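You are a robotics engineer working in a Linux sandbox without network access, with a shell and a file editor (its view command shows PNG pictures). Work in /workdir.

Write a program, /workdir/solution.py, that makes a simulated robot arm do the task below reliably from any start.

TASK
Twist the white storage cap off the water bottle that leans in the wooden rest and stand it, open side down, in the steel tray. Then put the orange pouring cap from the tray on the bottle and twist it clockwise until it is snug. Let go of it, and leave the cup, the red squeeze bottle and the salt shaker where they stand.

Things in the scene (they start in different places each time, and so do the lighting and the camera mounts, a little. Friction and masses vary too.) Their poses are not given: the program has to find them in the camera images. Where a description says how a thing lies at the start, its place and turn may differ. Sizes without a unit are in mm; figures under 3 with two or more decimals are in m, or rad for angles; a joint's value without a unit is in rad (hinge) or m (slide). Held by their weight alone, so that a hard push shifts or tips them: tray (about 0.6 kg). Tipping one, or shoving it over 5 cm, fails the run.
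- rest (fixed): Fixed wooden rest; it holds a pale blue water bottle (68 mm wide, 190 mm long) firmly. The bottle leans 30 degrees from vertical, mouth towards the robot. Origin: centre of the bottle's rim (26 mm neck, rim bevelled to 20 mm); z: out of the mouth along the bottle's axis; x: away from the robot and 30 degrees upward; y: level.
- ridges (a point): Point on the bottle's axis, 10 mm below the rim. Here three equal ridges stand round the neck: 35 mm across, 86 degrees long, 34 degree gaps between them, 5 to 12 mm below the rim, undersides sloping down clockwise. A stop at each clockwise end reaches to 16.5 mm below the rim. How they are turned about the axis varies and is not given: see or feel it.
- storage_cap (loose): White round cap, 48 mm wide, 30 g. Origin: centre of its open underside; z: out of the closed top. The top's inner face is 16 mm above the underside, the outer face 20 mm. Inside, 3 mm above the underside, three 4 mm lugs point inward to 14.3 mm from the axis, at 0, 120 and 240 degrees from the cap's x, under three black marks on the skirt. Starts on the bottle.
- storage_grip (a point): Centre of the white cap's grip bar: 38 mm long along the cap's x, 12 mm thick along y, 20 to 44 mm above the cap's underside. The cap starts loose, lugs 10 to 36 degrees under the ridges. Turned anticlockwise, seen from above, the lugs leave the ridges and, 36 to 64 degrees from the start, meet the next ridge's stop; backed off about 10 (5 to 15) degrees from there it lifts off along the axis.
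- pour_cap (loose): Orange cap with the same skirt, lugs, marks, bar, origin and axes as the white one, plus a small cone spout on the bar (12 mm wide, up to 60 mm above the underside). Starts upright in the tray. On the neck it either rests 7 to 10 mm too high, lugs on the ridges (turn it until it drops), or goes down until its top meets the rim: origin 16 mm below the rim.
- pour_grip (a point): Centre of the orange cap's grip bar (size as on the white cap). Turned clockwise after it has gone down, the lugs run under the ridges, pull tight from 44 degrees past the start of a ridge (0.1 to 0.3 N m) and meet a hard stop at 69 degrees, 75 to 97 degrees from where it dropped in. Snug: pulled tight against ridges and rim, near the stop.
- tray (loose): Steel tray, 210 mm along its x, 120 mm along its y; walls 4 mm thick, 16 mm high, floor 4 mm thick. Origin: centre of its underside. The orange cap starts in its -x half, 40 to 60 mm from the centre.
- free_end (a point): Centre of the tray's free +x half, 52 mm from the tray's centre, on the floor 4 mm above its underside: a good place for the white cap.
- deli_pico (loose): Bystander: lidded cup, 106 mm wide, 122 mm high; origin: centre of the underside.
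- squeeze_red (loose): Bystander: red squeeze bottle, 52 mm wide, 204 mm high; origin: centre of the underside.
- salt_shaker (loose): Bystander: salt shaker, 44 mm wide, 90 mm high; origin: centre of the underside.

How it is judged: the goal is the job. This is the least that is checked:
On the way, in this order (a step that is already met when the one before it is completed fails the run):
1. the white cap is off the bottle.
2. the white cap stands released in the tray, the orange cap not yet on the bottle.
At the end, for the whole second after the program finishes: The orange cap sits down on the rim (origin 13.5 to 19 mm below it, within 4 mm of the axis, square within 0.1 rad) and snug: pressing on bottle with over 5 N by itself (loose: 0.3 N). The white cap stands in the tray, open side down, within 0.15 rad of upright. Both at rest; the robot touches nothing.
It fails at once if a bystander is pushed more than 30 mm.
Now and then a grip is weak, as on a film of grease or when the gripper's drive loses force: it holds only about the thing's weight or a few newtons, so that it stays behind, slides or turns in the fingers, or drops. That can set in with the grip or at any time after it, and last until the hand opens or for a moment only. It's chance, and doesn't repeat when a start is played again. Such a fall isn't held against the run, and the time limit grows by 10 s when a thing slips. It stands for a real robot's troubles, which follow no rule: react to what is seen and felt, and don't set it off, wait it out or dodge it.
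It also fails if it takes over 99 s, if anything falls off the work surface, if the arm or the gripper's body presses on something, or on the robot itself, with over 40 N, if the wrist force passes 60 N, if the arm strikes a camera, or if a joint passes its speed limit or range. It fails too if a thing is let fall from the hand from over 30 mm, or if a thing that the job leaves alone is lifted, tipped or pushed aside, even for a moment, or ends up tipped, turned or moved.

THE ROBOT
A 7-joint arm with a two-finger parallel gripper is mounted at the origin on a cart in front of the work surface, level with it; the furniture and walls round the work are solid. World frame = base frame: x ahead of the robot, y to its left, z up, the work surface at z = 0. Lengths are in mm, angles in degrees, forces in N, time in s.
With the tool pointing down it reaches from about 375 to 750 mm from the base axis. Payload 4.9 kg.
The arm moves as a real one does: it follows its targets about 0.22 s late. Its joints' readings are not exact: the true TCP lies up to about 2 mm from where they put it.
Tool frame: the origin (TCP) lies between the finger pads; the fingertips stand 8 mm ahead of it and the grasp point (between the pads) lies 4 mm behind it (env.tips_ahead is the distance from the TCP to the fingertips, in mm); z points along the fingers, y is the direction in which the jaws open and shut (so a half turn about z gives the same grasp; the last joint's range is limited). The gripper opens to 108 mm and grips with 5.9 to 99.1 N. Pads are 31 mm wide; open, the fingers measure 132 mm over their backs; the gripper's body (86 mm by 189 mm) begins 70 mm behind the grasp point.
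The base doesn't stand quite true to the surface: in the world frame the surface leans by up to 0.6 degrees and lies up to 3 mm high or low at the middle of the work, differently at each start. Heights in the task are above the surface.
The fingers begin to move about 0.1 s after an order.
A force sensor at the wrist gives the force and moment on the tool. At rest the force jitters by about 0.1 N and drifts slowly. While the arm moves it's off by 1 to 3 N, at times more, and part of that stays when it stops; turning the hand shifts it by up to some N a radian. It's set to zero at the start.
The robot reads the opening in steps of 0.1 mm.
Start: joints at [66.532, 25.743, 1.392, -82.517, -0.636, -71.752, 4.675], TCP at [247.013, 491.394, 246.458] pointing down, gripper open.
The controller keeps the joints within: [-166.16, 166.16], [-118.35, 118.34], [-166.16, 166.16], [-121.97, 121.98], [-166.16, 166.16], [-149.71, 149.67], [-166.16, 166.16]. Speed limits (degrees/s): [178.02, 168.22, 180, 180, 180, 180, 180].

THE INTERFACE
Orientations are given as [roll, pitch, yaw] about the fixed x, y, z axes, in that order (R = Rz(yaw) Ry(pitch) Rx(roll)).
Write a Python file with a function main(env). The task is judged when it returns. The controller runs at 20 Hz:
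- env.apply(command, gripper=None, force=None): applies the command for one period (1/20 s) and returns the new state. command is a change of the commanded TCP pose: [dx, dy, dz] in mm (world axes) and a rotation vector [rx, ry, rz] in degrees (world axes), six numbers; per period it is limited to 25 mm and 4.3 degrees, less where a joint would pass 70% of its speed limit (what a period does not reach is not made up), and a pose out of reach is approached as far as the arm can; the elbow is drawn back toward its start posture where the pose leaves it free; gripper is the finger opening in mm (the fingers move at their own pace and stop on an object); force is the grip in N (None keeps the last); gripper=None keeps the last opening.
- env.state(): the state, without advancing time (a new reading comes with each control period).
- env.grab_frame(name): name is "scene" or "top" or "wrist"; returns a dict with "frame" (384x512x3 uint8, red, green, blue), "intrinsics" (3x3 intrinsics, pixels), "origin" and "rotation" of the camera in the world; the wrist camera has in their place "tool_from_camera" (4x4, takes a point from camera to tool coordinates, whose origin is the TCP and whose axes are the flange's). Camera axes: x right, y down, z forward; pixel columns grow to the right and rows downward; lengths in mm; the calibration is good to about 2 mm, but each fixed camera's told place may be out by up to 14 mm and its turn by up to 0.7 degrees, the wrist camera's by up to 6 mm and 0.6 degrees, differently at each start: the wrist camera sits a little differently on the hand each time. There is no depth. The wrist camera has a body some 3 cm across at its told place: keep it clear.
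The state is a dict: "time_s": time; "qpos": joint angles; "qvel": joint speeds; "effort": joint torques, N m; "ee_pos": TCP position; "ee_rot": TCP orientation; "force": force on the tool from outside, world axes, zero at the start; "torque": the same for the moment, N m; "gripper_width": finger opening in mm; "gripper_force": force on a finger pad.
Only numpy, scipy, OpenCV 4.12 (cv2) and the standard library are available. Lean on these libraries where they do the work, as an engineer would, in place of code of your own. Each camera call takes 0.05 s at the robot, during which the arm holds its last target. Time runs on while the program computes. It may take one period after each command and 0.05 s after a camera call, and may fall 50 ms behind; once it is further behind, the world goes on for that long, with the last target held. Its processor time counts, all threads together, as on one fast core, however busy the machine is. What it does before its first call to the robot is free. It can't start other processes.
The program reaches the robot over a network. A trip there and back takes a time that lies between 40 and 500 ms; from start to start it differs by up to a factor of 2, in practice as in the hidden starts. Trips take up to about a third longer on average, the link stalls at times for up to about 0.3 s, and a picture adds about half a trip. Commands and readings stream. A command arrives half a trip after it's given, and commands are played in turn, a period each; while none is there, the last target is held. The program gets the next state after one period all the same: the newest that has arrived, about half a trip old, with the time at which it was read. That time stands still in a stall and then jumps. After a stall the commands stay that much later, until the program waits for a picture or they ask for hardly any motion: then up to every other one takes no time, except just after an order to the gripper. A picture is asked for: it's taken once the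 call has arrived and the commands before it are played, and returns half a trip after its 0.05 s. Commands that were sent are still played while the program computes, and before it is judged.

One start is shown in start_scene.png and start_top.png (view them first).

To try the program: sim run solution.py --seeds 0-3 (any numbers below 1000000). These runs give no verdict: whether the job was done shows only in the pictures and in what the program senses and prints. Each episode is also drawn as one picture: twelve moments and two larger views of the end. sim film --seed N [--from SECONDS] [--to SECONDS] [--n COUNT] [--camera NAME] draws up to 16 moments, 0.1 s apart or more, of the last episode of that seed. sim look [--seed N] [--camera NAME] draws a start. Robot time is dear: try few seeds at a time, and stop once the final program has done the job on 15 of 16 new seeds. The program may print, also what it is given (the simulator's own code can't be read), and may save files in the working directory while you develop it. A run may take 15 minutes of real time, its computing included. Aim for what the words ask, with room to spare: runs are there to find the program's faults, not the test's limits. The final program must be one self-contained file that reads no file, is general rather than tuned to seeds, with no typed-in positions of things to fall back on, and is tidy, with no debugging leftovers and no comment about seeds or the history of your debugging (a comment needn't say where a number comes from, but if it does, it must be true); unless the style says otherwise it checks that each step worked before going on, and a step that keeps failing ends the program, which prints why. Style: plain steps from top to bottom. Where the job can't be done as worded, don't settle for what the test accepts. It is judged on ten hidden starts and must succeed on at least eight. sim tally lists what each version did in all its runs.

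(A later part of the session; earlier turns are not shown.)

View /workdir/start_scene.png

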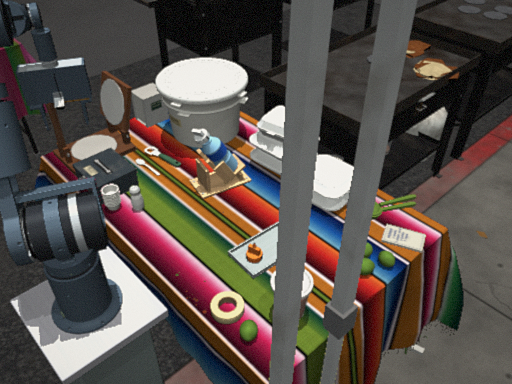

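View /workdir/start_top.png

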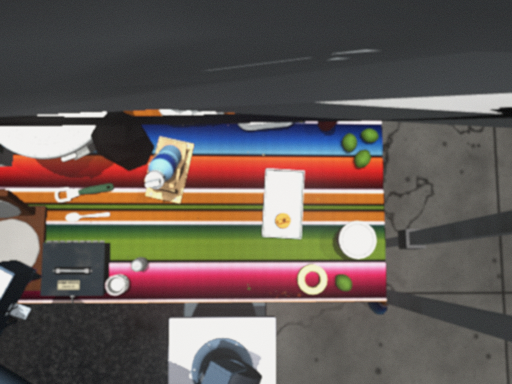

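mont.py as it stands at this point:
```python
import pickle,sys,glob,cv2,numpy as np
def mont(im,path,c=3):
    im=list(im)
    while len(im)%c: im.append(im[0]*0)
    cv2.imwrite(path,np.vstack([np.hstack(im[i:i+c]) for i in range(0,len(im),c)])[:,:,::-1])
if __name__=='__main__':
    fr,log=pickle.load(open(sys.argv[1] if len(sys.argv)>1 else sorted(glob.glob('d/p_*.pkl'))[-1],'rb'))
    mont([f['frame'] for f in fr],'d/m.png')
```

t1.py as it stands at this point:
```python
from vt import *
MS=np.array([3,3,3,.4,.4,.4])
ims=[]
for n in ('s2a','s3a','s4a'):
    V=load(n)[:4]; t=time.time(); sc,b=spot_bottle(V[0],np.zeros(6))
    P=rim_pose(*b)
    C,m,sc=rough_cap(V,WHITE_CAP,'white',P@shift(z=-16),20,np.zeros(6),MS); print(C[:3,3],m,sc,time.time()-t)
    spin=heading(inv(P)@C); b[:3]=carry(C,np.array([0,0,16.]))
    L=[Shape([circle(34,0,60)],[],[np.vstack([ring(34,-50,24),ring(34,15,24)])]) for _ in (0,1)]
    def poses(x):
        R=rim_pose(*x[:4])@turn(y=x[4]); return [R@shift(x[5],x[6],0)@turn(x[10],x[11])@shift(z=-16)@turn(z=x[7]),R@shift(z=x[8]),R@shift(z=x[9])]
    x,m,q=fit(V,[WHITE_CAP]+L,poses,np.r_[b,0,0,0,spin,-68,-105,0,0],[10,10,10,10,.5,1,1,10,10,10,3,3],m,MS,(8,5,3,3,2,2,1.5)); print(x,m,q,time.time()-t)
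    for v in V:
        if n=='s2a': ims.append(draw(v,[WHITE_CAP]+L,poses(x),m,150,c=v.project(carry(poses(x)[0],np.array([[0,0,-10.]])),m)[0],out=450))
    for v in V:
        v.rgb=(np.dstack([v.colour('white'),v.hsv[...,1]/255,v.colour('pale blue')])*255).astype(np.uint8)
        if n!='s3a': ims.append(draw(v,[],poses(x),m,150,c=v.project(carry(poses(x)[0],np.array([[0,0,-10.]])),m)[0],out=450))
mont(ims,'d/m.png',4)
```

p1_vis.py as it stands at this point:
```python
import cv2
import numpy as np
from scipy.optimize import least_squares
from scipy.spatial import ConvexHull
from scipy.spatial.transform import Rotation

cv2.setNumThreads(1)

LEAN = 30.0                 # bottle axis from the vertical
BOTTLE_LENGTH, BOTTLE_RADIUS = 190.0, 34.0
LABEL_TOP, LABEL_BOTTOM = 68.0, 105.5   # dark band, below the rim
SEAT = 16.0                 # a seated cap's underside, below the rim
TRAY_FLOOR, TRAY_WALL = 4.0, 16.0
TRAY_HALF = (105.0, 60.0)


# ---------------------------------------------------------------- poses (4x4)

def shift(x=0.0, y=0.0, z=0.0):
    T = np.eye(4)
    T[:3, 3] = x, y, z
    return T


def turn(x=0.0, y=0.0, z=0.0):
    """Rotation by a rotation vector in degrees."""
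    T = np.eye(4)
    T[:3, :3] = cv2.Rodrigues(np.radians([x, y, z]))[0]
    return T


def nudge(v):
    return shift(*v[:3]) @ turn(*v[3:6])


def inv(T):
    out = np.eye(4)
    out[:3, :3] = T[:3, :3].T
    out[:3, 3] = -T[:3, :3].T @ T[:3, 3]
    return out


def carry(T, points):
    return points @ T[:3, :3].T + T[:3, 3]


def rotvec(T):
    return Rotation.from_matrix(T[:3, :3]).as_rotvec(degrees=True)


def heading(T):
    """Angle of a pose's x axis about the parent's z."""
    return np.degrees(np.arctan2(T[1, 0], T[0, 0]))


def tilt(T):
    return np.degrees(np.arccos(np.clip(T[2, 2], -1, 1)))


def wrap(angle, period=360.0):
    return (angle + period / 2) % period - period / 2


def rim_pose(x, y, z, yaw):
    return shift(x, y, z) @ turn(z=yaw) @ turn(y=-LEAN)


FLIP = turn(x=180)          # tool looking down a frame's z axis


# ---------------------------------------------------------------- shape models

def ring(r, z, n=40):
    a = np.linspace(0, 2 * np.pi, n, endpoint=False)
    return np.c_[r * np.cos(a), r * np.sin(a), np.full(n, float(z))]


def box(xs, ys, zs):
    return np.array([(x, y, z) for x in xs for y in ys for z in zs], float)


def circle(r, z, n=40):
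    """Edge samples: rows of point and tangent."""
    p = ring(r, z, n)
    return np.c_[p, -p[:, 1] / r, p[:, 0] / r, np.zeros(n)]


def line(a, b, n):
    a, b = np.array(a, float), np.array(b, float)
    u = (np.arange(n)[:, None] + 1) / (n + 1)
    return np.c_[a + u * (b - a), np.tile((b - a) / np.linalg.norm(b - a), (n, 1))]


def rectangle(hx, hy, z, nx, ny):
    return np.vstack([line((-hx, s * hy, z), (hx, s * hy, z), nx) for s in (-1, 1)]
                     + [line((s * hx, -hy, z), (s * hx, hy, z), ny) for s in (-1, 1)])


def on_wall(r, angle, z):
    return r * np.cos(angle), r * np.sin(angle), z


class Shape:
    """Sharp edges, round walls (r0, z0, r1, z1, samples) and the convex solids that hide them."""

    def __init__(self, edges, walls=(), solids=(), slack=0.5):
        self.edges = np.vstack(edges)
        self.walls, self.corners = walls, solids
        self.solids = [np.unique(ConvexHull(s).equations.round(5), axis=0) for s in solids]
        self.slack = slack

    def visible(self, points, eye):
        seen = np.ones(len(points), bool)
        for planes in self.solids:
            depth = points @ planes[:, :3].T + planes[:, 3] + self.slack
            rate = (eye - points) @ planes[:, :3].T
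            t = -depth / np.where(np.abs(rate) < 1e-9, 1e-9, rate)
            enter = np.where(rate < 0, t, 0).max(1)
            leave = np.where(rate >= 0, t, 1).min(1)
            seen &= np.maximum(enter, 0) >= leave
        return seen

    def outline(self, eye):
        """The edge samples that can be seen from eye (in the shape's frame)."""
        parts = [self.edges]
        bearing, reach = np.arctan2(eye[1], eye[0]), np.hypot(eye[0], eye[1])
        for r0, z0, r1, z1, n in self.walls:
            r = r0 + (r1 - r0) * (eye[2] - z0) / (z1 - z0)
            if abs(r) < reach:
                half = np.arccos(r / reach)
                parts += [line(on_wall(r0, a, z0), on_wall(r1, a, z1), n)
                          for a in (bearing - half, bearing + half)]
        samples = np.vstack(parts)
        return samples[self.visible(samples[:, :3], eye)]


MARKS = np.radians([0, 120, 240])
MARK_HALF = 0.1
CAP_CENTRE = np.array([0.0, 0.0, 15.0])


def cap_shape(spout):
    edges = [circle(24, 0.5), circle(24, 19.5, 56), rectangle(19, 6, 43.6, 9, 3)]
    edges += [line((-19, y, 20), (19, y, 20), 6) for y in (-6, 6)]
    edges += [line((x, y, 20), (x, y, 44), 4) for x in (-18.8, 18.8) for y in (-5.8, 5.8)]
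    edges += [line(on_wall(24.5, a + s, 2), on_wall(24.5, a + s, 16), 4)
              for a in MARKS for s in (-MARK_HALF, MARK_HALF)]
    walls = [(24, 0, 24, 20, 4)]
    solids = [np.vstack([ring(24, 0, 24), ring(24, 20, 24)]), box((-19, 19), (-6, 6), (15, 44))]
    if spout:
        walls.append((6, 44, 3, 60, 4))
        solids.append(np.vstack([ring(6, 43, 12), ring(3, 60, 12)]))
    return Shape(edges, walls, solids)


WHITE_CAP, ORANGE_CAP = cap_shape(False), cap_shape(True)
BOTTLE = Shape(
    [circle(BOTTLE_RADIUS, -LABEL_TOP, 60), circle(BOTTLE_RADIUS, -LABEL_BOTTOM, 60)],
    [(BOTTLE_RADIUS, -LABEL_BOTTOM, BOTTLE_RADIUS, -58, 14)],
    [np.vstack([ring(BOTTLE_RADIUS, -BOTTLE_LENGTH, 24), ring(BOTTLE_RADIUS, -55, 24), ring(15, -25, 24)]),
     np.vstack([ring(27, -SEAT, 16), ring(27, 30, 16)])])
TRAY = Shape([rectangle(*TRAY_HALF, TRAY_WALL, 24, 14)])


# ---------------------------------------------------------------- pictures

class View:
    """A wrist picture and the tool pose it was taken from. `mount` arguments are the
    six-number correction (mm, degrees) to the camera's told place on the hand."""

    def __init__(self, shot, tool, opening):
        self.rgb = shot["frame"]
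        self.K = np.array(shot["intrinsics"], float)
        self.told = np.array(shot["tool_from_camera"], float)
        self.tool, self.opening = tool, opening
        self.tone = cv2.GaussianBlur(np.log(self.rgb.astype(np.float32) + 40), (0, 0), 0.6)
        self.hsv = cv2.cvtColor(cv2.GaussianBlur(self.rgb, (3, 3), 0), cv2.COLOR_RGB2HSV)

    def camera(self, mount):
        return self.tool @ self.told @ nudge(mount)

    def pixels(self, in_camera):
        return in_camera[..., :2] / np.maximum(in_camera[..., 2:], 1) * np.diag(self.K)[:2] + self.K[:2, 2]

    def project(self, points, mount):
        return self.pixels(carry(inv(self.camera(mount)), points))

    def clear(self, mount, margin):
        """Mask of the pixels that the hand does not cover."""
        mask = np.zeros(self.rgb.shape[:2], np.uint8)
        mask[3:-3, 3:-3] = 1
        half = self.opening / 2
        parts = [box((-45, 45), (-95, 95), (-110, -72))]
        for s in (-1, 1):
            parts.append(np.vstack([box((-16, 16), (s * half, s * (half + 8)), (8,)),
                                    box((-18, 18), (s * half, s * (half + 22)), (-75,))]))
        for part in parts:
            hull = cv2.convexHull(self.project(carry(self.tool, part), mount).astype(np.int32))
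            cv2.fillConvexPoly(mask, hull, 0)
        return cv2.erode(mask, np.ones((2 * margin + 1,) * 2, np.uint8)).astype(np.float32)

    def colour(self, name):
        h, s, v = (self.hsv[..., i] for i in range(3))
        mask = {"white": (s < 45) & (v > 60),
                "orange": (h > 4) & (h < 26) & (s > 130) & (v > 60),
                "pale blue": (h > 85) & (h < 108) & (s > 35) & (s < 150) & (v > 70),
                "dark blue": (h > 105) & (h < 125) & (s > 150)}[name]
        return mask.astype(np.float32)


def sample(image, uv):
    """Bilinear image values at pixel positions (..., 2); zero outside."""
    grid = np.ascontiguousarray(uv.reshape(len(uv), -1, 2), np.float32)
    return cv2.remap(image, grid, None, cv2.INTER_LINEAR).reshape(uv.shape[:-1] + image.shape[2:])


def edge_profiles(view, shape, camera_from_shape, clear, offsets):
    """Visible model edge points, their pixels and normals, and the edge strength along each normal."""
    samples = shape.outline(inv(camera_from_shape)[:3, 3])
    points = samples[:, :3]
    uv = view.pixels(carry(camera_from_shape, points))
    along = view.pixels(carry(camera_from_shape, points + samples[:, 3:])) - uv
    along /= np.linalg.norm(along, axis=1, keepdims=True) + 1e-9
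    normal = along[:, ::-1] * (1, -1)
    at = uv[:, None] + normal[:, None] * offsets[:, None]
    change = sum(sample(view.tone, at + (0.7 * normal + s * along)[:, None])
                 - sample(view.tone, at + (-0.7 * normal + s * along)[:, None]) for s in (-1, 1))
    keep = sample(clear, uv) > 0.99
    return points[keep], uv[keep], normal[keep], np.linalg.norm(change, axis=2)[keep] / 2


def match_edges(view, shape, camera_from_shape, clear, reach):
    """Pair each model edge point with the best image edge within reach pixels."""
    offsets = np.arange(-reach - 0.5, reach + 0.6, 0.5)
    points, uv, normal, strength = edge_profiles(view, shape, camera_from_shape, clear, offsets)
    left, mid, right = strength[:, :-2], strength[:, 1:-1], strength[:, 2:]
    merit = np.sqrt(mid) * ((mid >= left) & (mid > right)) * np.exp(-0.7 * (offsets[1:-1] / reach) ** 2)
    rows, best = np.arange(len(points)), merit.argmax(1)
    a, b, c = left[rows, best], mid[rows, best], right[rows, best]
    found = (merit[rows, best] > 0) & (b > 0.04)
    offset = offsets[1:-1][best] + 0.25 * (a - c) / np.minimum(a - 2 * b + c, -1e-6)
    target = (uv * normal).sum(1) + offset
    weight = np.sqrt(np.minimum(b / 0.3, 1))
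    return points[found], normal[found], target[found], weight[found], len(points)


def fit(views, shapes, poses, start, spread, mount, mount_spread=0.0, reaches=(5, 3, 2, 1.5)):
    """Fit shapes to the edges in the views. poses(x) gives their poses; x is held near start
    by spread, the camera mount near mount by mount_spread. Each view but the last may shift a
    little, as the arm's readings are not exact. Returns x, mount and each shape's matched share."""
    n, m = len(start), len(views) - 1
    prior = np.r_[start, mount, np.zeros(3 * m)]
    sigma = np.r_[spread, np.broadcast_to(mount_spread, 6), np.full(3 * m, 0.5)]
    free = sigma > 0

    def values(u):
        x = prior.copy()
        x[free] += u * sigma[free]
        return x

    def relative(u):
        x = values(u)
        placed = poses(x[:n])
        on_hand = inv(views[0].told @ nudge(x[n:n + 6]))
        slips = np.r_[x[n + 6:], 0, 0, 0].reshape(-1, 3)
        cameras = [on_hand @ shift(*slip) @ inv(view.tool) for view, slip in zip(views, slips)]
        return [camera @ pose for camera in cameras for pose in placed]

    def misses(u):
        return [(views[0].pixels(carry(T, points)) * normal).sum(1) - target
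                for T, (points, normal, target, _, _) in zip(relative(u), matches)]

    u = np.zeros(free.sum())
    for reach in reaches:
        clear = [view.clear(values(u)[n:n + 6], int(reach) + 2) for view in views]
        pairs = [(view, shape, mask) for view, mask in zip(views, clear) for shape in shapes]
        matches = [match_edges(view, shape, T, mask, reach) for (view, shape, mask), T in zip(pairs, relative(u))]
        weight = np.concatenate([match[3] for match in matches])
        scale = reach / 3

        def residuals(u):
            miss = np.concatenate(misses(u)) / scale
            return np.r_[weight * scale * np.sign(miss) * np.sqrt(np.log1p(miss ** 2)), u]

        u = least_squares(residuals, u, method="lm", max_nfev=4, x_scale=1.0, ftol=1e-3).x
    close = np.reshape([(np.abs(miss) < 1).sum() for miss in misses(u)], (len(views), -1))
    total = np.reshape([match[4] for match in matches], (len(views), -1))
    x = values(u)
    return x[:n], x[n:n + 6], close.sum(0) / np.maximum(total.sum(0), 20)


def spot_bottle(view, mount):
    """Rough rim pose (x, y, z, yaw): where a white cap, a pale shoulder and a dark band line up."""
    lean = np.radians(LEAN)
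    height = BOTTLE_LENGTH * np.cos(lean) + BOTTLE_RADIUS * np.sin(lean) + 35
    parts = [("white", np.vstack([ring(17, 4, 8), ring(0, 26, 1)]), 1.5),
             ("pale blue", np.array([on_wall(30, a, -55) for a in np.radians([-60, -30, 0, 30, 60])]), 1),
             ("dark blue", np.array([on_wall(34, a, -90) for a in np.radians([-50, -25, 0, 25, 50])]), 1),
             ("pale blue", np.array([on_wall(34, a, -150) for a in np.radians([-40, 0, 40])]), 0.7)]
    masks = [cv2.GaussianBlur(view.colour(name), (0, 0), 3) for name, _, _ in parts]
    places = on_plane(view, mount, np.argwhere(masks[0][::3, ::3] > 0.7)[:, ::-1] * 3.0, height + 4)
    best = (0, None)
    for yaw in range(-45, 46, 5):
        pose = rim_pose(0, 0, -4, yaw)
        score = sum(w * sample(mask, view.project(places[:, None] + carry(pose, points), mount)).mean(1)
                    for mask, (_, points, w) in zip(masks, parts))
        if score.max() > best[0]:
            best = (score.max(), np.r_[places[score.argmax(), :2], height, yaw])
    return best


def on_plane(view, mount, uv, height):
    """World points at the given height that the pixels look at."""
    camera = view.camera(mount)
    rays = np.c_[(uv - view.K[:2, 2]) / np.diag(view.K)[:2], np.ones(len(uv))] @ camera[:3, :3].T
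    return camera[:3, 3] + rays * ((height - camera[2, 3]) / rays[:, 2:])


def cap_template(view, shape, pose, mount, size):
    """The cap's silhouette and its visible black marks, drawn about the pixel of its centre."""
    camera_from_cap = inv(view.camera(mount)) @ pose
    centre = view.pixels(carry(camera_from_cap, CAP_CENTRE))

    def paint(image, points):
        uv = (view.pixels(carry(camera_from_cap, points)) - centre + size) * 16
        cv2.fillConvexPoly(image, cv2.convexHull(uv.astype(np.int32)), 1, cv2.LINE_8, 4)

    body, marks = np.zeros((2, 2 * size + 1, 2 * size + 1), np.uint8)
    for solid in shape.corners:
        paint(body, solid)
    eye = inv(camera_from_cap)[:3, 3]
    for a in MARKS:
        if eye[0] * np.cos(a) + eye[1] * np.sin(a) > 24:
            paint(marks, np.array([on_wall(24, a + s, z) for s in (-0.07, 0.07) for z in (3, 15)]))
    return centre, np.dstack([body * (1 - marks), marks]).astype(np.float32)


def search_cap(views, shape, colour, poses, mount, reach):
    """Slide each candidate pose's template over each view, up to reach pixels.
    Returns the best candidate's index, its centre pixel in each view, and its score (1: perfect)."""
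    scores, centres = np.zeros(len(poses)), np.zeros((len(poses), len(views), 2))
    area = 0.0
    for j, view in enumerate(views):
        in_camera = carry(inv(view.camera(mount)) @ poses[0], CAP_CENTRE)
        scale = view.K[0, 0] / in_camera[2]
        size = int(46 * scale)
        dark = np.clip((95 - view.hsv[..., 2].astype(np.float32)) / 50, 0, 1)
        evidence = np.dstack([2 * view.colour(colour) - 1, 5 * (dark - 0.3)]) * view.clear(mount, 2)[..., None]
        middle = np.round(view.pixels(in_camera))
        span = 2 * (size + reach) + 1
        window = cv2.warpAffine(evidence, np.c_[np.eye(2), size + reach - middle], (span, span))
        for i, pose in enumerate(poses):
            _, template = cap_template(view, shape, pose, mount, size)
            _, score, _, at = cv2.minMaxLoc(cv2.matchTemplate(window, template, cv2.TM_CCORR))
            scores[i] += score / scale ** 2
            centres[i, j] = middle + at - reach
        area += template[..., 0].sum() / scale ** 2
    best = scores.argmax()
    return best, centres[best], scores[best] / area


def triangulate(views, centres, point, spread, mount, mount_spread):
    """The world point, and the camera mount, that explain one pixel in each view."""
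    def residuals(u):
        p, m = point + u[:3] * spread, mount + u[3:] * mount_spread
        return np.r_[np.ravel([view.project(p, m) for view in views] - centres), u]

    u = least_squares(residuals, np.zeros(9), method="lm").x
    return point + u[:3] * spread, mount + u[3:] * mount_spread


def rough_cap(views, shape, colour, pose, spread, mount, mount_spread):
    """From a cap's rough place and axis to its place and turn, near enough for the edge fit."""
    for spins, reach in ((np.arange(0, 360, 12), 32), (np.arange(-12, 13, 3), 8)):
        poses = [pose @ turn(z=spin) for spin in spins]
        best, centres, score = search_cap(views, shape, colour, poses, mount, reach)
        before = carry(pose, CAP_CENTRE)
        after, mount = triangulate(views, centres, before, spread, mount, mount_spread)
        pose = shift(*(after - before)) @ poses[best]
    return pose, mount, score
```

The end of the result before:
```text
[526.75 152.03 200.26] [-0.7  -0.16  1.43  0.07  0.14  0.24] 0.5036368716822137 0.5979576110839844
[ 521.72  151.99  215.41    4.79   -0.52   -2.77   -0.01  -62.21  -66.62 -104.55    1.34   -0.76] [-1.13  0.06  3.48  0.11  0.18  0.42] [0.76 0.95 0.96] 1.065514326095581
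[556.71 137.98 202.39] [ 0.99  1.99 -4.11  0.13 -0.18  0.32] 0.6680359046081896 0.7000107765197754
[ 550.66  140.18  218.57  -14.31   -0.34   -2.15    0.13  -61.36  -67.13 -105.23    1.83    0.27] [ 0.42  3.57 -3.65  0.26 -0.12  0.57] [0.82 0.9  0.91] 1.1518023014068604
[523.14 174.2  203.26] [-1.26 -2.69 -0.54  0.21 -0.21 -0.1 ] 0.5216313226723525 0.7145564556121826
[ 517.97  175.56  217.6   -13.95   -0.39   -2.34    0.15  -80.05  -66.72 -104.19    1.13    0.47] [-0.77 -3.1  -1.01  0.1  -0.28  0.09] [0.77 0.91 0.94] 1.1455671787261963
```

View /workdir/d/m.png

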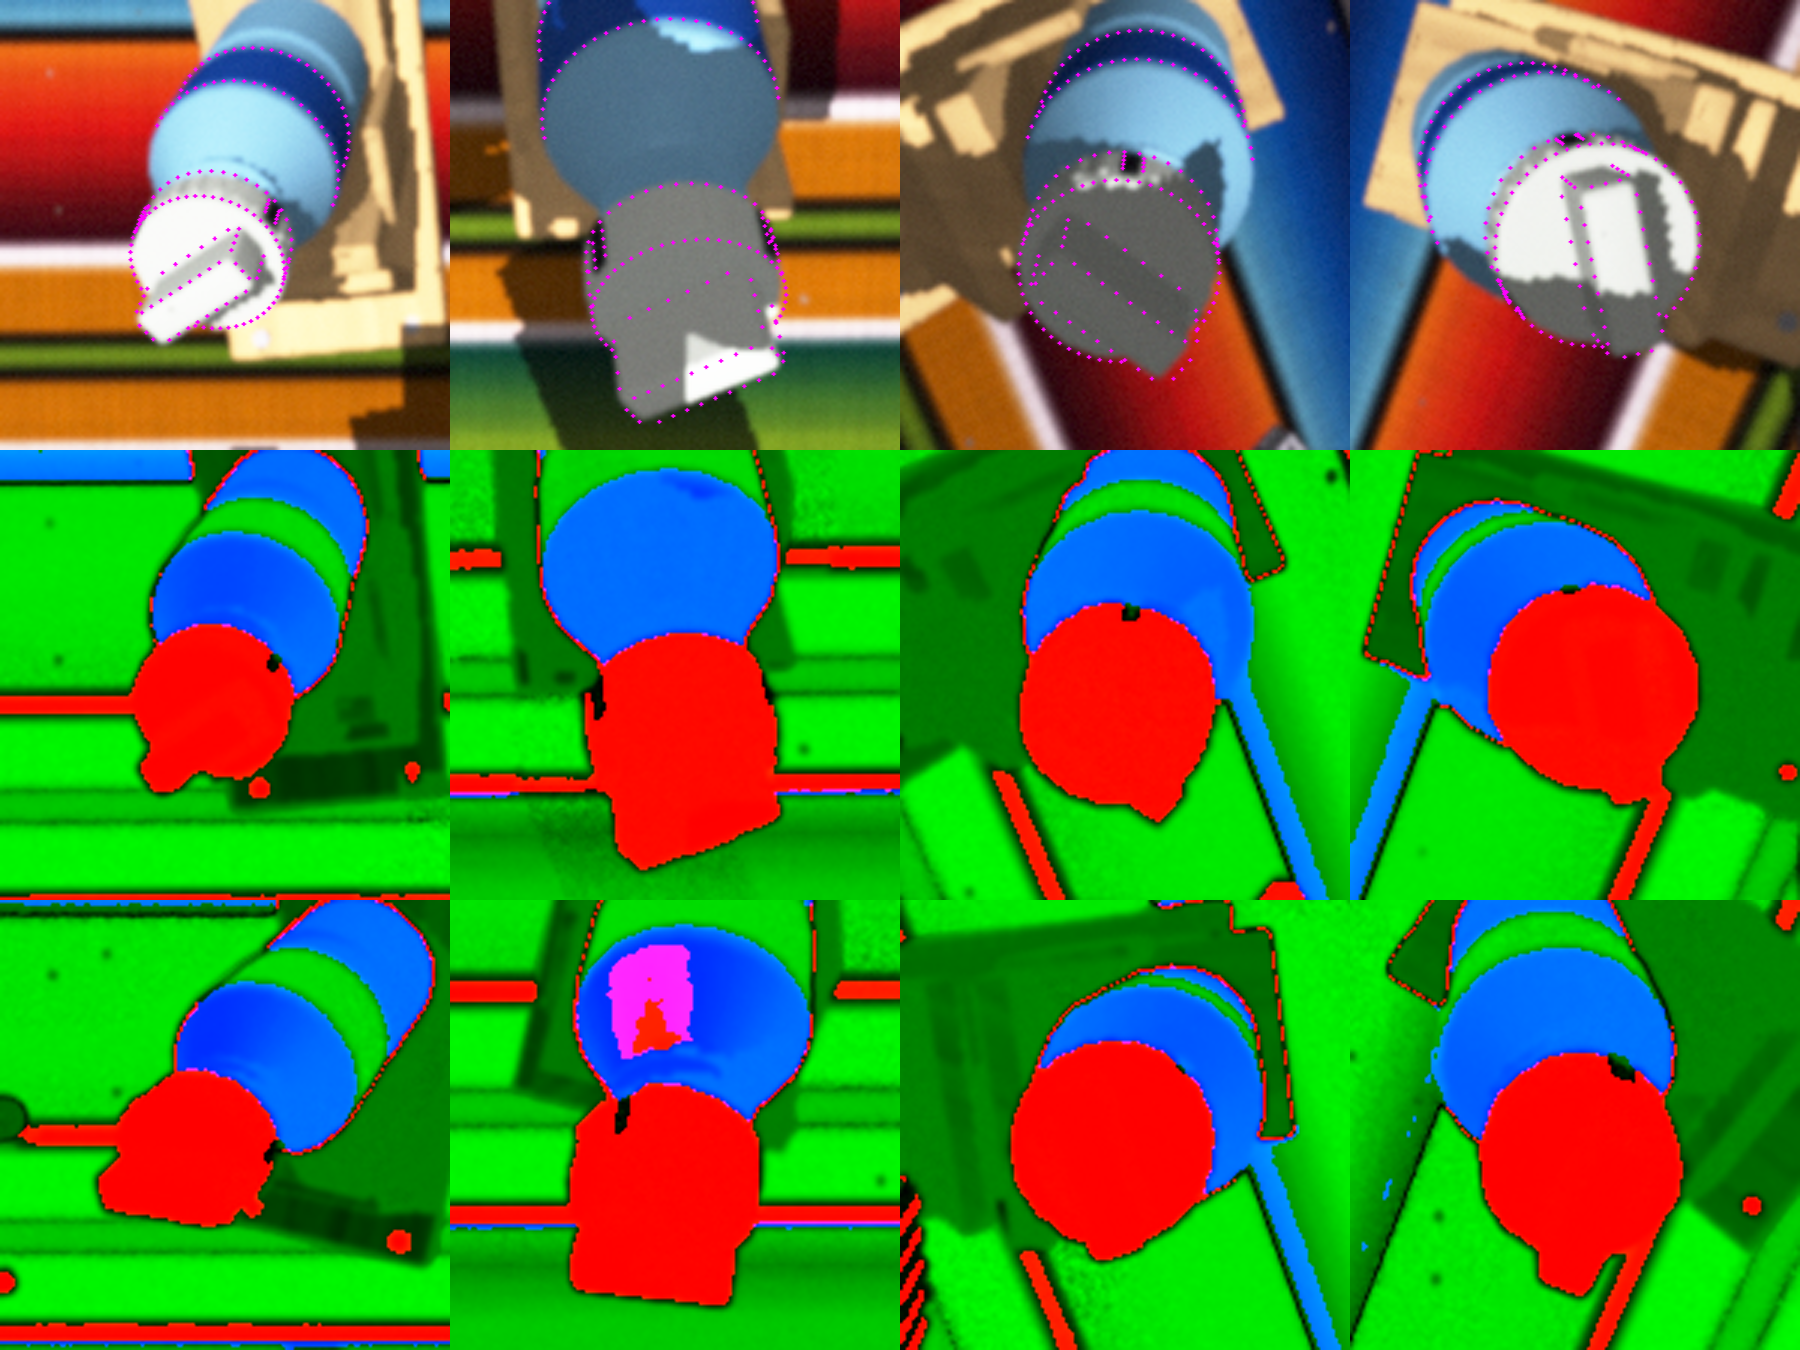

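```bash
cd /workdir; sed -i 's/box((-45, 45), (-95, 95), (-110, -72))/box((-60, 16), (-95, 95), (-110, -72))/' p1_vis.py; cat >> t1.py <<'E'
E
python3 - <<'E'
s=open('t1.py').read()
i=s.index("    for v in V:\n        v.rgb")
s=s[:i]+"""    for v in V[2:4]:
        im=v.rgb.copy(); im=(255*(im/255)**.6).astype(np.uint8); c=v.clear(m,0); im[cv2.Canny((c*255).astype(np.uint8),10,10)>0]=(255,0,255); ims.append(cv2.resize(im[134:,131:381],(450,450)))
mont(ims,'d/m.png',4)
"""
open('t1.py','w').write(s)
E
OMP_NUM_THREADS=1 python3 t1.py
```

View /workdir/d/m.png

```text
[526.78 151.96 199.71] [-0.47  0.62 -0.01  0.12  0.07  0.36] 0.9086573310899603 0.7079362869262695
[ 521.93  152.02  214.84    4.77   -0.6    -3.02    0.17  -62.48  -66.17 -104.34    0.68   -1.13] [-0.99  1.15  2.71  0.27  0.16  0.39] [0.69 0.94 0.96] 1.1415479183197021
[556.46 138.14 202.38] [ 0.44  3.69 -4.27  0.18 -0.2   0.68] 0.9046737029087705 0.6744372844696045
[ 550.88  140.2   218.21  -14.39   -0.35   -2.28    0.19  -61.06  -66.65 -104.89    1.14   -0.51] [ 0.37  4.13 -3.72  0.34 -0.12  0.64] [0.84 0.92 0.87] 1.138641119003296
[523.04 173.46 203.55] [-1.24 -1.67 -0.91  0.26 -0.15  0.14] 0.894643439410742 0.729640007019043
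[ 518.08  175.57  217.49  -14.01   -0.43   -2.28    0.11  -80.01  -66.5  -103.94    0.85   -0.08] [-0.57 -2.87 -0.92  0.14 -0.31  0.11] [0.78 0.92 0.93] 1.080721139907837
```

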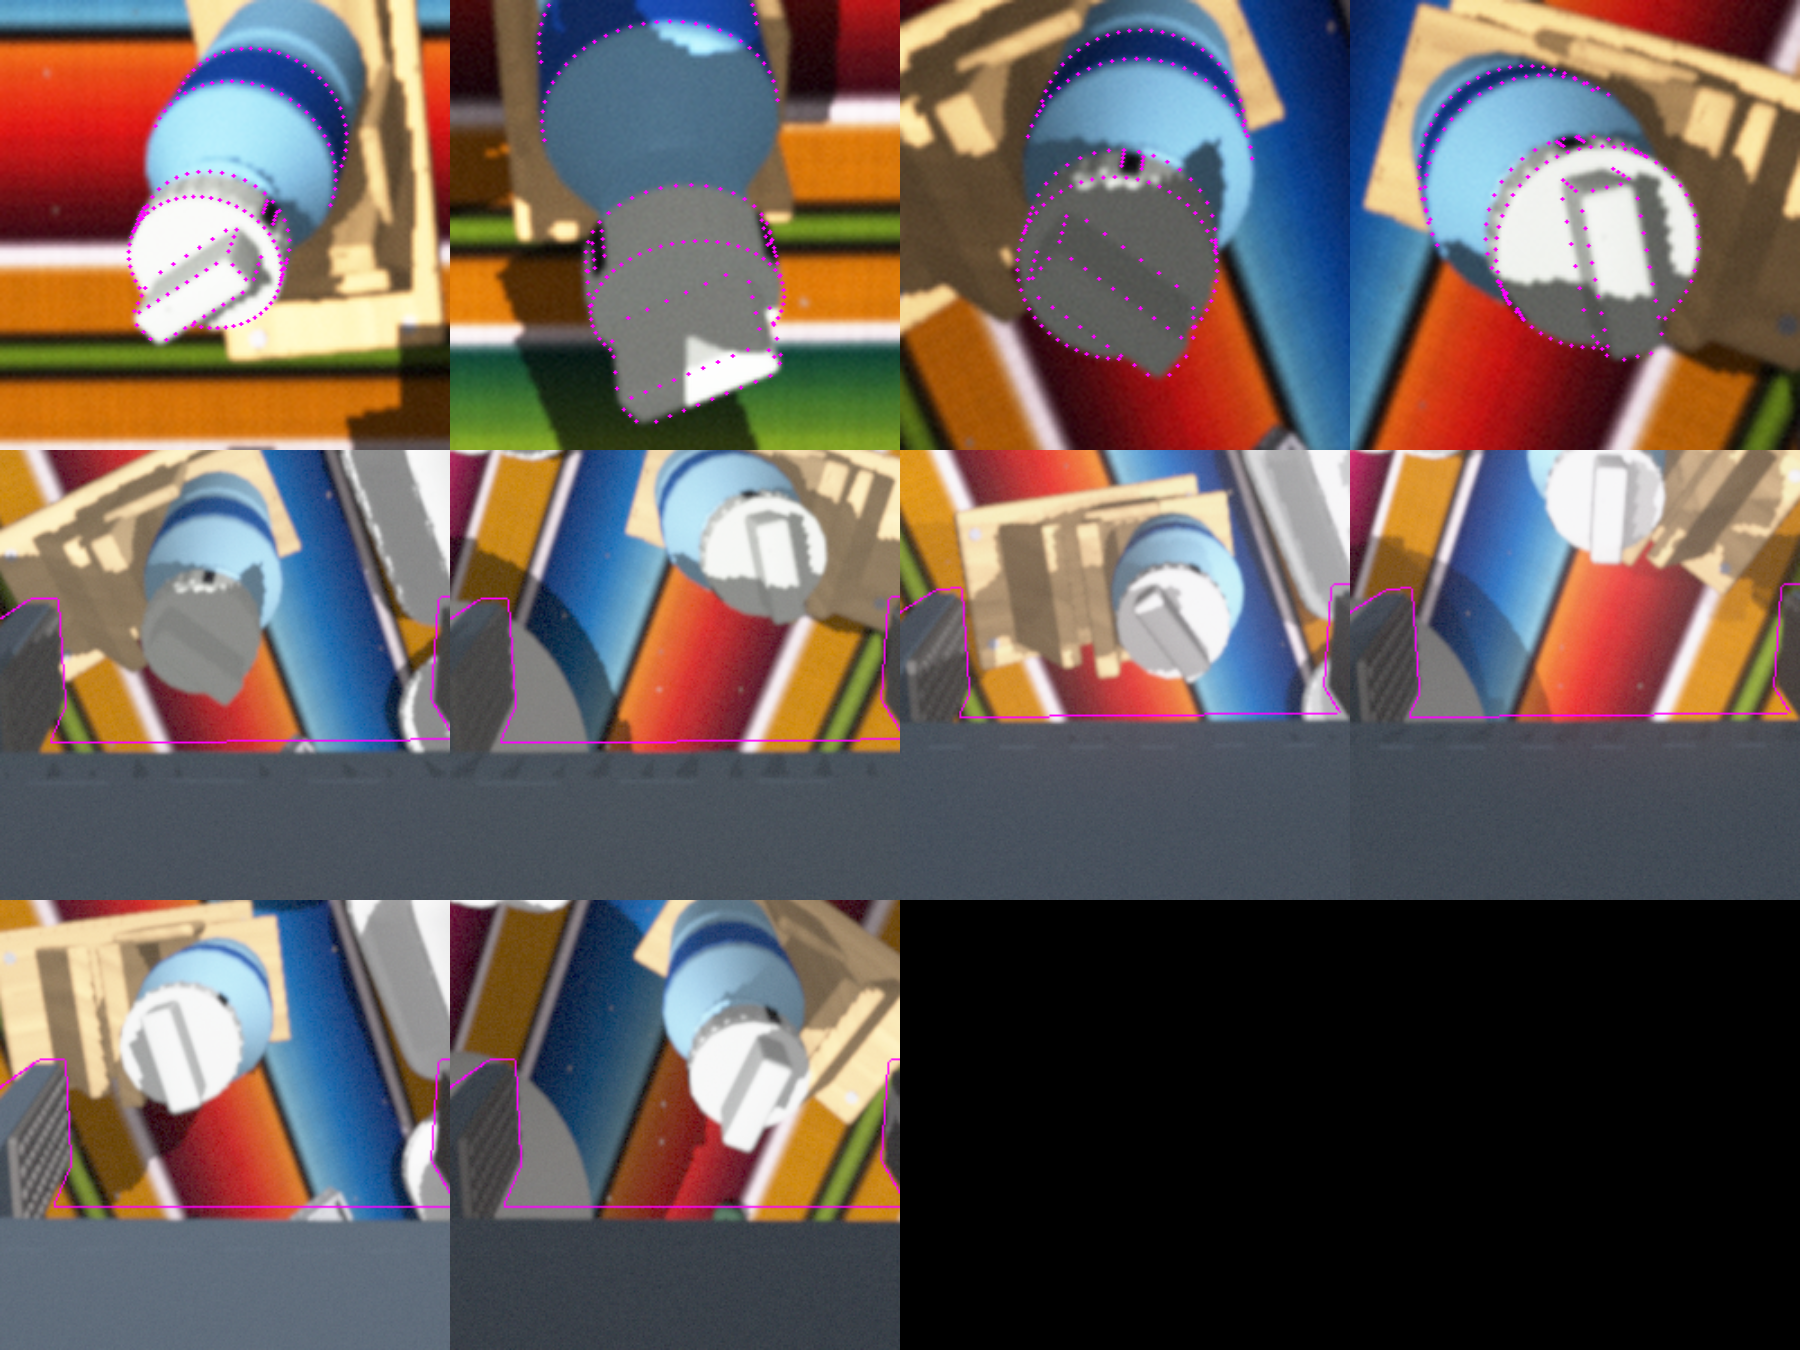

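```bash
cd /workdir; cat > p2_arm.py <<'E'


# ---------------------------------------------------------------- the arm

class Failure(Exception):
    """A step did not work."""


class Arm:
    """Keeps track of the commanded tool pose and moves it smoothly."""

    def __init__(self, env):
        self.env = env
        self.state = env.state()
        self.target = self.pose
        self.bias = np.zeros(6)

    @property
    def pose(self):
        T = shift(*self.state["ee_pos"])
        T[:3, :3] = Rotation.from_euler("xyz", self.state["ee_rot"], degrees=True).as_matrix()
        return T

    @property
    def width(self):
        return self.state["gripper_width"]

    @property
    def wrench(self):
        return np.r_[self.state["force"], self.state["torque"]] - self.bias

    def step(self, target=None, gripper=None, force=None):
        target = self.target if target is None else target
        command = np.r_[target[:3, 3] - self.target[:3, 3], rotvec(target @ inv(self.target))]
        self.state = self.env.apply(command, gripper=gripper, force=force)
        self.target = target

    def hold(self, periods):
        for _ in range(periods):
            self.step()

    def tare(self):
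        readings = []
        for _ in range(3):
            self.step()
            readings.append(self.wrench)
        self.bias = self.bias + np.mean(readings, axis=0)

    def path(self, goal, speed=380.0, spin=78.0):
        """Poses, a period apart, along a straight line that starts and ends gently."""
        start = self.target
        travel, rotation = goal[:3, 3] - start[:3, 3], rotvec(goal @ inv(start))
        cruise = max(int(np.ceil(RATE * max(np.linalg.norm(travel) / speed, np.linalg.norm(rotation) / spin))), 1)
        pace = np.convolve(np.ones(cruise), np.ones(min(cruise, 6)))
        for u in np.cumsum(pace) / pace.sum():
            T = turn(*(u * rotation)) @ start
            T[:3, 3] = start[:3, 3] + u * travel
            yield T

    def move(self, goal, **pace):
        for T in self.path(goal, **pace):
            self.step(T)

    def settle(self):
        """Wait until fresh readings show the arm at rest."""
        begun, calm = self.state["time_s"], 0
        for _ in range(3 * RATE):
            before, then = self.pose, self.state["time_s"]
            self.step()
            now = self.state["time_s"]
            if now > then:
                change, left = inv(before) @ self.pose, inv(self.target) @ self.pose
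                still = np.linalg.norm(change[:3, 3]) < 0.12 and np.linalg.norm(rotvec(change)) < 0.05
                there = np.linalg.norm(left[:3, 3]) < 0.7 and np.linalg.norm(rotvec(left)) < 0.3
                calm = calm + 1 if still else 0
                if calm and there or calm > 3 and now > begun + 0.7:
                    return

    def go(self, goal, **pace):
        """Move through free space and come to rest, making up what the controller left out."""
        for _ in range(3):
            self.move(goal, **pace)
            self.settle()
            self.target = self.pose
            left = inv(goal) @ self.pose
            if np.linalg.norm(left[:3, 3]) < 2 and np.linalg.norm(rotvec(left)) < 1:
                return
        raise Failure("the arm cannot reach a pose that it needs")

    def look(self):
        shot = self.env.grab_frame("wrist")
        self.step()
        return View(shot, self.pose, self.width)

    def fingers(self, opening, force=None):
        """Order the fingers and wait until they stand still."""
        self.step(gripper=opening, force=force)
        start, begun, calm = self.width, self.state["time_s"], 0
        for _ in range(3 * RATE):
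            before, then = self.width, self.state["time_s"]
            self.step()
            if self.state["time_s"] > then:
                calm = calm + 1 if abs(self.width - before) < 0.15 else 0
                if calm >= 2 and (abs(self.width - start) > 1 or self.state["time_s"] > begun + 0.7):
                    return
E
sed -i 's/^LEAN = 30.0 /RATE = 20                   # control periods a second\nLEAN = 30.0 /' p1_vis.py
cat > dev.py <<'E'


import pickle, time as _t
np.set_printoptions(precision=2,suppress=True,linewidth=200)
LOG=[];FR=[];NOTE=[]
_step=Arm.step;_look=Arm.look
def step(s,*a,**k):
    _step(s,*a,**k); LOG.append(dict(s.state,target=s.target,pose=s.pose,bias=s.bias.copy()))
def look(s):
    v=_look(s); FR.append(dict(frame=v.rgb,intrinsics=v.K,tool_from_camera=v.told,R=v.tool[:3,:3],p=v.tool[:3,3],w=v.opening,t=s.state['time_s'])); return v
Arm.step=step;Arm.look=look
_main=main
def main(env):
    try: _main(env)
    finally:
        name=f'/workdir/d/p_{_t.time():.3f}.pkl'; print(name); pickle.dump((FR,LOG,NOTE),open(name,'wb'))
E
cat > ex1.py <<'E'
def main(env):
    arm=Arm(env); MS=np.array([3,3,3,.4,.4,.4]); m=np.zeros(6)
    arm.move(shift(z=130)@arm.target)
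    arm.go(shift(460,30,400)@turn(y=-12)@FLIP); V=[arm.look()]
    sc,b=spot_bottle(V[0],m); P=rim_pose(*b)
    arm.go(shift(b[0]-15,b[1],b[2]+95)@turn(z=b[3])@turn(y=-5)@FLIP); V.append(arm.look())
    for s in (70,-70):
        arm.go(P@shift(z=70)@turn(z=s)@FLIP); V.append(arm.look())
    C,m,sc=rough_cap(V,WHITE_CAP,'white',P@shift(z=-16),20,m,MS)
    spin=heading(inv(P)@C); b[:3]=carry(C,np.array([0,0,16.]))
    def poses(x):
        R=rim_pose(*x[:4])@turn(y=x[4]); return [R@shift(x[5],x[6],-16)@turn(z=x[7]),R]
    x,m,q=fit(V,[WHITE_CAP,BOTTLE],poses,np.r_[b,0,0,0,spin],[10,10,10,10,.3,1,1,10],m,MS,(8,5,3,2,1.5)); print(x,m,q,arm.state['time_s'])
    C,P=poses(x); NOTE.append((x,m,C,P))
    s=wrap(x[7]+25,180)-25
    F=P@shift(x[5],x[6],0)
    G=lambda s,z=0,dx=0,dy=0:F@shift(dx,dy,15+z)@turn(z=s)@FLIP
    arm.step(gripper=40)
    arm.go(G(s,45)); arm.go(G(s),speed=100); arm.tare(); arm.look()
    def rep(n): print(n,round(arm.state['time_s'],2),arm.wrench[:3]@F[:3,:3],arm.wrench[3:]@F[:3,:3],(inv(F)@arm.pose)[:3,3],(inv(F)@arm.target)[:3,3],round(heading(inv(F)@arm.pose),1),round(heading(inv(F)@arm.target),1),arm.width,round(arm.state['gripper_force'],1),arm.state['qpos'][[3,6]])
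    arm.fingers(0,30); rep('closed'); arm.look()
    for d in ((1,0),(0,1),(-1,0),(0,-1)):
        for k in np.arange(0.5,5,.5):
            arm.move(G(s,0,d[0]*k,d[1]*k)); arm.hold(8); rep(d)
            if np.linalg.norm(arm.wrench[:2])>8: break
    arm.move(G(s)); arm.hold(8); arm.tare()
    for i in range(110):
        s+=.7; arm.step(G(s))
        if i%4==0: rep('turn')
        if abs(arm.wrench[3:]@F[:3,2])>.25 or arm.width>13.5: break
    for i in range(10): arm.step(); rep('stop')
    s=heading(inv(F)@arm.pose)-13
    arm.go(G(s)); rep('back')
    for i in range(60):
        arm.step(G(s,i*.5))
        if i%4==0: rep('lift')
        if np.linalg.norm(arm.wrench[:3])>12: return
    arm.go(G(s,45)); arm.look()
    arm.go(G(s,60)@shift(-30)); arm.look()
E
cat p1_vis.py p2_arm.py ex1.py dev.py > run.py; sim run run.py --seeds 2; python3 - <<'E'
import pickle,glob
from mont import mont
mont([f['frame'] for f in pickle.load(open(sorted(glob.glob('d/p_*.pkl'))[-1],'rb'))[0]],'d/m.png')
E
```

View /workdir/d/m.png

```text
seed 2: ran (29.84 s, 0.53 s of it while the program computed)
  peaks (forces smoothed over 0.04 s; joint_speed as a share of its limit): {'wrist_N': 19.31, 'joint_speed': 0.41}
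  printed:
    [517.83 175.13 218.3  -13.42  -0.29  -2.41   0.46 -80.41] [-0.77 -2.72 -2.24  0.17 -0.26  0.09] [0.8  0.91] 11.2917
    closed 15.27 [0.11 0.03 0.2 ] [-0.01 -0.07 -0.  ] [ 0.15  0.12 14.92] [ 0.2   0.28 15.44] -80.4 -80.4 11.864999999999998 30.0 [-111.54  148.92]
    (1, 0) 16.02 [-1.3  -0.57 19.02] [-0.22  0.32 -0.01] [ 0.17  0.14 14.79] [ 0.5  0.  15. ] -80.4 -80.4 11.864999999999998 30.0 [-111.52  148.92]
    (0, 1) 16.46 [-1.16 -0.86 18.24] [-0.33  0.24  0.01] [ 0.18  0.15 14.8 ] [-0.   0.5 15. ] -80.4 -80.4 11.864999999999998 30.0 [-111.52  148.99]
    (-1, 0) 16.79 [-0.99  0.13 17.02] [-0.05  0.25  0.01] [ 0.18  0.14 14.8 ] [-0.5  0.  15. ] -80.4 -80.4 11.864999999999998 30.0 [-111.52  149.07]
    (0, -1) 17.37 [-0.05  0.66 12.17] [ 0.07 -0.01  0.01] [ 0.16  0.13 14.82] [-0.  -0.5 15. ] -80.4 -80.4 11.864999999999998 30.0 [-111.58  149.08]
    (0, -1) 17.81 [-0.23  1.81 10.87] [0.36 0.04 0.  ] [ 0.17  0.09 14.83] [-0. -1. 15.] -80.4 -80.4 11.864999999999998 30.0 [-111.63  149.07]
    (0, -1) 18.26 [-0.09  3.05  9.67] [ 0.63  0.05 -0.01] [ 0.17  0.06 14.84] [-0.  -1.5 15. ] -80.4 -80.4 11.864999999999998 30.0 [-111.68  149.07]
    (0, -1) 18.72 [-0.19  3.65  8.67] [ 0.79  0.04 -0.01] [ 0.18 -0.17 14.85] [-0. -2. 15.] -80.4 -80.4 11.864999999999998 30.0 [-111.74  149.07]
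    (0, -1) 19.16 [-0.23  4.37  7.78] [ 0.95 -0.    0.01] [ 0.22 -0.41 14.85] [ 0.  -2.5 15. ] -80.4 -80.4 11.864999999999998 30.0 [-111.79  149.07]
    (0, -1) 19.61 [-0.01  5.01  6.75] [ 1.15 -0.07  0.01] [ 0.28 -0.63 14.86] [-0. -3. 15.] -80.3 -80.4 11.864999999999998 30.0 [-111.84  149.06]
    (0, -1) 20.06 [0.28 5.78 5.6 ] [ 1.35 -0.15  0.03] [ 0.37 -0.84 14.87] [ 0.  -3.5 15. ] -80.3 -80.4 11.864999999999998 30.0 [-111.9   149.05]
    (0, -1) 20.51 [0.84 6.2  4.19] [ 1.48 -0.31  0.04] [ 0.48 -1.06 14.88] [ 0. -4. 15.] -80.3 -80.4 11.864999999999998 30.0 [-111.95  149.05]
    (0, -1) 20.97 [2.   6.32 3.03] [ 1.6  -0.53  0.04] [ 0.59 -1.28 14.89] [-0.  -4.5 15. ] -80.3 -80.4 11.864999999999998 30.0 [-112.    149.04]
    turn 21.62 [ 0.35 -0.24 -0.48] [-0.1  -0.08 -0.01] [ 0.68 -0.91 14.83] [-0. -0. 15.] -80.4 -79.7 11.864999999999998 30.0 [-111.69  149.27]
    turn 21.79 [ 1.62 -0.83 -1.92] [-0.19 -0.36 -0.02] [ 0.63 -0.79 14.83] [-0. -0. 15.] -80.4 -76.9 11.864999999999998 30.0 [-111.68  149.27]
    turn 22.02 [-0.7  -2.78  7.03] [-0.54  0.36 -0.03] [ 0.39 -0.25 14.79] [-0. -0. 15.] -78.6 -74.1 11.864999999999998 30.0 [-111.7   147.84]
    turn 22.22 [-1.56 -1.26  6.81] [-0.38  0.53 -0.05] [ 0.24  0.04 14.8 ] [-0. -0. 15.] -76.2 -71.3 11.864999999999998 30.0 [-111.84  145.77]
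    turn 22.41 [-1.85 -1.79  6.84] [-0.32  0.6  -0.04] [ 0.16  0.18 14.81] [-0. -0. 15.] -73.6 -68.5 11.864999999999998 30.0 [-111.99  143.56]
    turn 22.62 [-2.09 -1.57  6.61] [-0.31  0.59 -0.04] [ 0.16  0.23 14.81] [-0. -0. 15.] -70.7 -65.7 11.864999999999998 30.0 [-112.15  141.09]
    turn 22.81 [-2.22 -1.36  6.86] [-0.38  0.58 -0.06] [ 0.15  0.15 14.81] [-0. -0. 15.] -68.0 -62.9 11.864999999999998 30.0 [-112.29  138.79]
    turn 22.98 [-2.43 -1.66  7.17] [-0.43  0.58 -0.05] [ 0.16  0.04 14.81] [-0. -0. 15.] -65.5 -60.1 11.864999999999998 30.0 [-112.42  136.67]
    turn 23.21 [-2.11 -1.85  7.43] [-0.52  0.59 -0.06] [ 0.14 -0.07 14.8 ] [-0. -0. 15.] -62.4 -57.3 11.864999999999998 30.0 [-112.57  133.91]
    turn 23.42 [-2.16 -2.2   7.87] [-0.57  0.57 -0.05] [ 0.16 -0.2  14.8 ] [-0. -0. 15.] -59.5 -54.5 11.864999999999998 30.0 [-112.71  131.34]
    turn 23.61 [-1.74 -2.21  7.65] [-0.61  0.53 -0.06] [ 0.18 -0.25 14.8 ] [-0. -0. 15.] -56.8 -51.7 11.864999999999998 30.0 [-112.83  128.95]
    turn 23.79 [-1.68 -2.71  8.29] [-0.65  0.48 -0.05] [ 0.22 -0.32 14.81] [-0. -0. 15.] -54.2 -48.9 11.864999999999998 30.0 [-112.93  126.65]
    turn 24.0 [-1.81 -3.    7.78] [-0.71  0.45 -0.07] [ 0.25 -0.42 14.81] [-0. -0. 15.] -51.3 -46.1 11.864999999999998 30.0 [-113.05  124.02]
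    turn 24.21 [-1.2  -3.33  8.25] [-0.79  0.43 -0.07] [ 0.27 -0.56 14.8 ] [-0. -0. 15.] -48.4 -43.3 11.864999999999998 30.0 [-113.16  121.36]
    turn 24.42 [-1.58 -4.01  8.42] [-0.87  0.37 -0.07] [ 0.31 -0.7  14.8 ] [-0. -0. 15.] -45.5 -40.5 11.864999999999998 30.0 [-113.27  118.69]
    turn 24.62 [-0.85 -3.61  7.56] [-0.86  0.28 -0.08] [ 0.39 -0.72 14.8 ] [-0. -0. 15.] -42.7 -37.7 11.864999999999998 30.0 [-113.36  116.12]
    turn 24.82 [-1.08 -3.94  8.05] [-0.95  0.19 -0.08] [ 0.47 -0.84 14.81] [-0. -0. 15.] -39.9 -34.9 11.864999999999998 30.0 [-113.45  113.53]
    turn 25.02 [-0.4  -3.7   7.39] [-0.95  0.08 -0.08] [ 0.55 -0.87 14.81] [-0. -0. 15.] -37.1 -32.1 11.864999999999998 30.0 [-113.53  110.92]
    turn 25.19 [ 0.06 -3.92  6.72] [-0.95 -0.   -0.08] [ 0.61 -0.88 14.81] [-0. -0. 15.] -34.7 -29.3 11.864999999999998 30.0 [-113.6   108.63]
    turn 25.42 [ 1.43 -3.56  5.12] [-0.85 -0.39 -0.13] [ 0.88 -0.79 14.81] [-0. -0. 15.] -32.2 -26.5 11.864999999999998 30.0 [-113.66  106.35]
    turn 25.58 [ 3.84 -3.14  2.49] [-0.7  -0.86 -0.15] [ 1.21 -0.6  14.82] [-0. -0. 15.] -30.2 -23.7 11.864999999999998 30.0 [-113.69  104.47]
    turn 25.82 [ 6.28 -1.1  -1.91] [-0.25 -1.52 -0.18] [ 1.73 -0.21 14.85] [-0. -0. 15.] -27.1 -20.9 11.864999999999998 30.0 [-113.74  101.49]
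    stop 26.01 [ 8.   -1.62 -2.44] [-0.38 -1.91 -0.37] [ 2.08 -0.02 14.86] [-0. -0. 15.] -24.5 -18.8 11.864999999999998 30.0 [-113.79   99.  ]
    stop 26.06 [ 7.84 -1.75 -2.26] [-0.42 -1.98 -0.47] [ 2.15 -0.06 14.86] [-0. -0. 15.] -23.8 -18.8 11.864999999999998 30.0 [-113.8    98.35]
    stop 26.11 [ 8.32 -2.45 -2.74] [-0.44 -1.99 -0.59] [ 2.22 -0.15 14.86] [-0. -0. 15.] -23.1 -18.8 11.864999999999998 30.0 [-113.82   97.7 ]
    stop 26.15 [10.22 -2.69 -4.8 ] [-0.68 -2.62 -0.58] [ 2.32 -0.24 14.87] [-0. -0. 15.] -22.5 -18.8 11.864999999999998 30.0 [-113.83   97.15]
    stop 26.22 [10.03 -2.23 -3.64] [-0.66 -2.51 -0.73] [ 2.58 -0.48 14.84] [-0. -0. 15.] -21.6 -18.8 11.978 30.1 [-113.84   96.28]
    stop 26.27 [ 9.02 -3.57 -1.13] [-0.64 -2.28 -0.85] [ 2.64 -0.61 14.87] [-0. -0. 15.] -21.0 -18.8 11.978 30.2 [-113.85   95.67]
    stop 26.31 [10.3  -4.02 -3.8 ] [-0.78 -2.59 -0.93] [ 2.66 -0.65 14.88] [-0. -0. 15.] -20.6 -18.8 12.091 30.3 [-113.86   95.23]
    stop 26.37 [ 9.04 -3.32 -2.47] [-0.57 -2.2  -1.  ] [ 2.68 -0.72 14.89] [-0. -0. 15.] -20.1 -18.8 12.203999999999999 30.5 [-113.86   94.75]
    stop 26.37 [ 9.04 -3.32 -2.47] [-0.57 -2.2  -1.  ] [ 2.68 -0.72 14.89] [-0. -0. 15.] -20.1 -18.8 12.203999999999999 30.5 [-113.86   94.75]
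    stop 26.37 [ 9.04 -3.32 -2.47] [-0.57 -2.2  -1.  ] [ 2.68 -0.72 14.89] [-0. -0. 15.] -20.1 -18.8 12.203999999999999 30.5 [-113.86   94.75]
    back 27.87 [ 3.1  -0.75 -3.86] [-0.13 -0.69 -0.01] [ 0.8  -0.71 14.85] [ 0.8  -0.71 14.85] -33.0 -33.0 11.864999999999998 30.0 [-113.02  105.57]
    lift 27.91 [ 3.13 -0.83 -3.62] [-0.13 -0.7  -0.01] [ 0.8  -0.72 14.84] [-0. -0. 15.] -33.1 -33.1 11.864999999999998 30.0 [-113.01  105.56]
    lift 28.09 [ 2.96 -0.72 -3.9 ] [-0.13 -0.69 -0.01] [ 0.8  -0.72 14.84] [ 0.  0. 17.] -33.1 -33.1 11.864999999999998 30.0 [-112.98  105.5 ]
    lift 28.32 [  6.18  -2.29 -11.79] [-0.43 -1.5  -0.06] [ 0.58 -0.73 14.91] [ 0.  0. 19.] -33.1 -33.1 11.864999999999998 30.0 [-112.95  105.42]
    /workdir/d/p_1799214904.861.pkl
seed 2 drawn, picture: /workdir/pics/film_6_2.png
1 run
```

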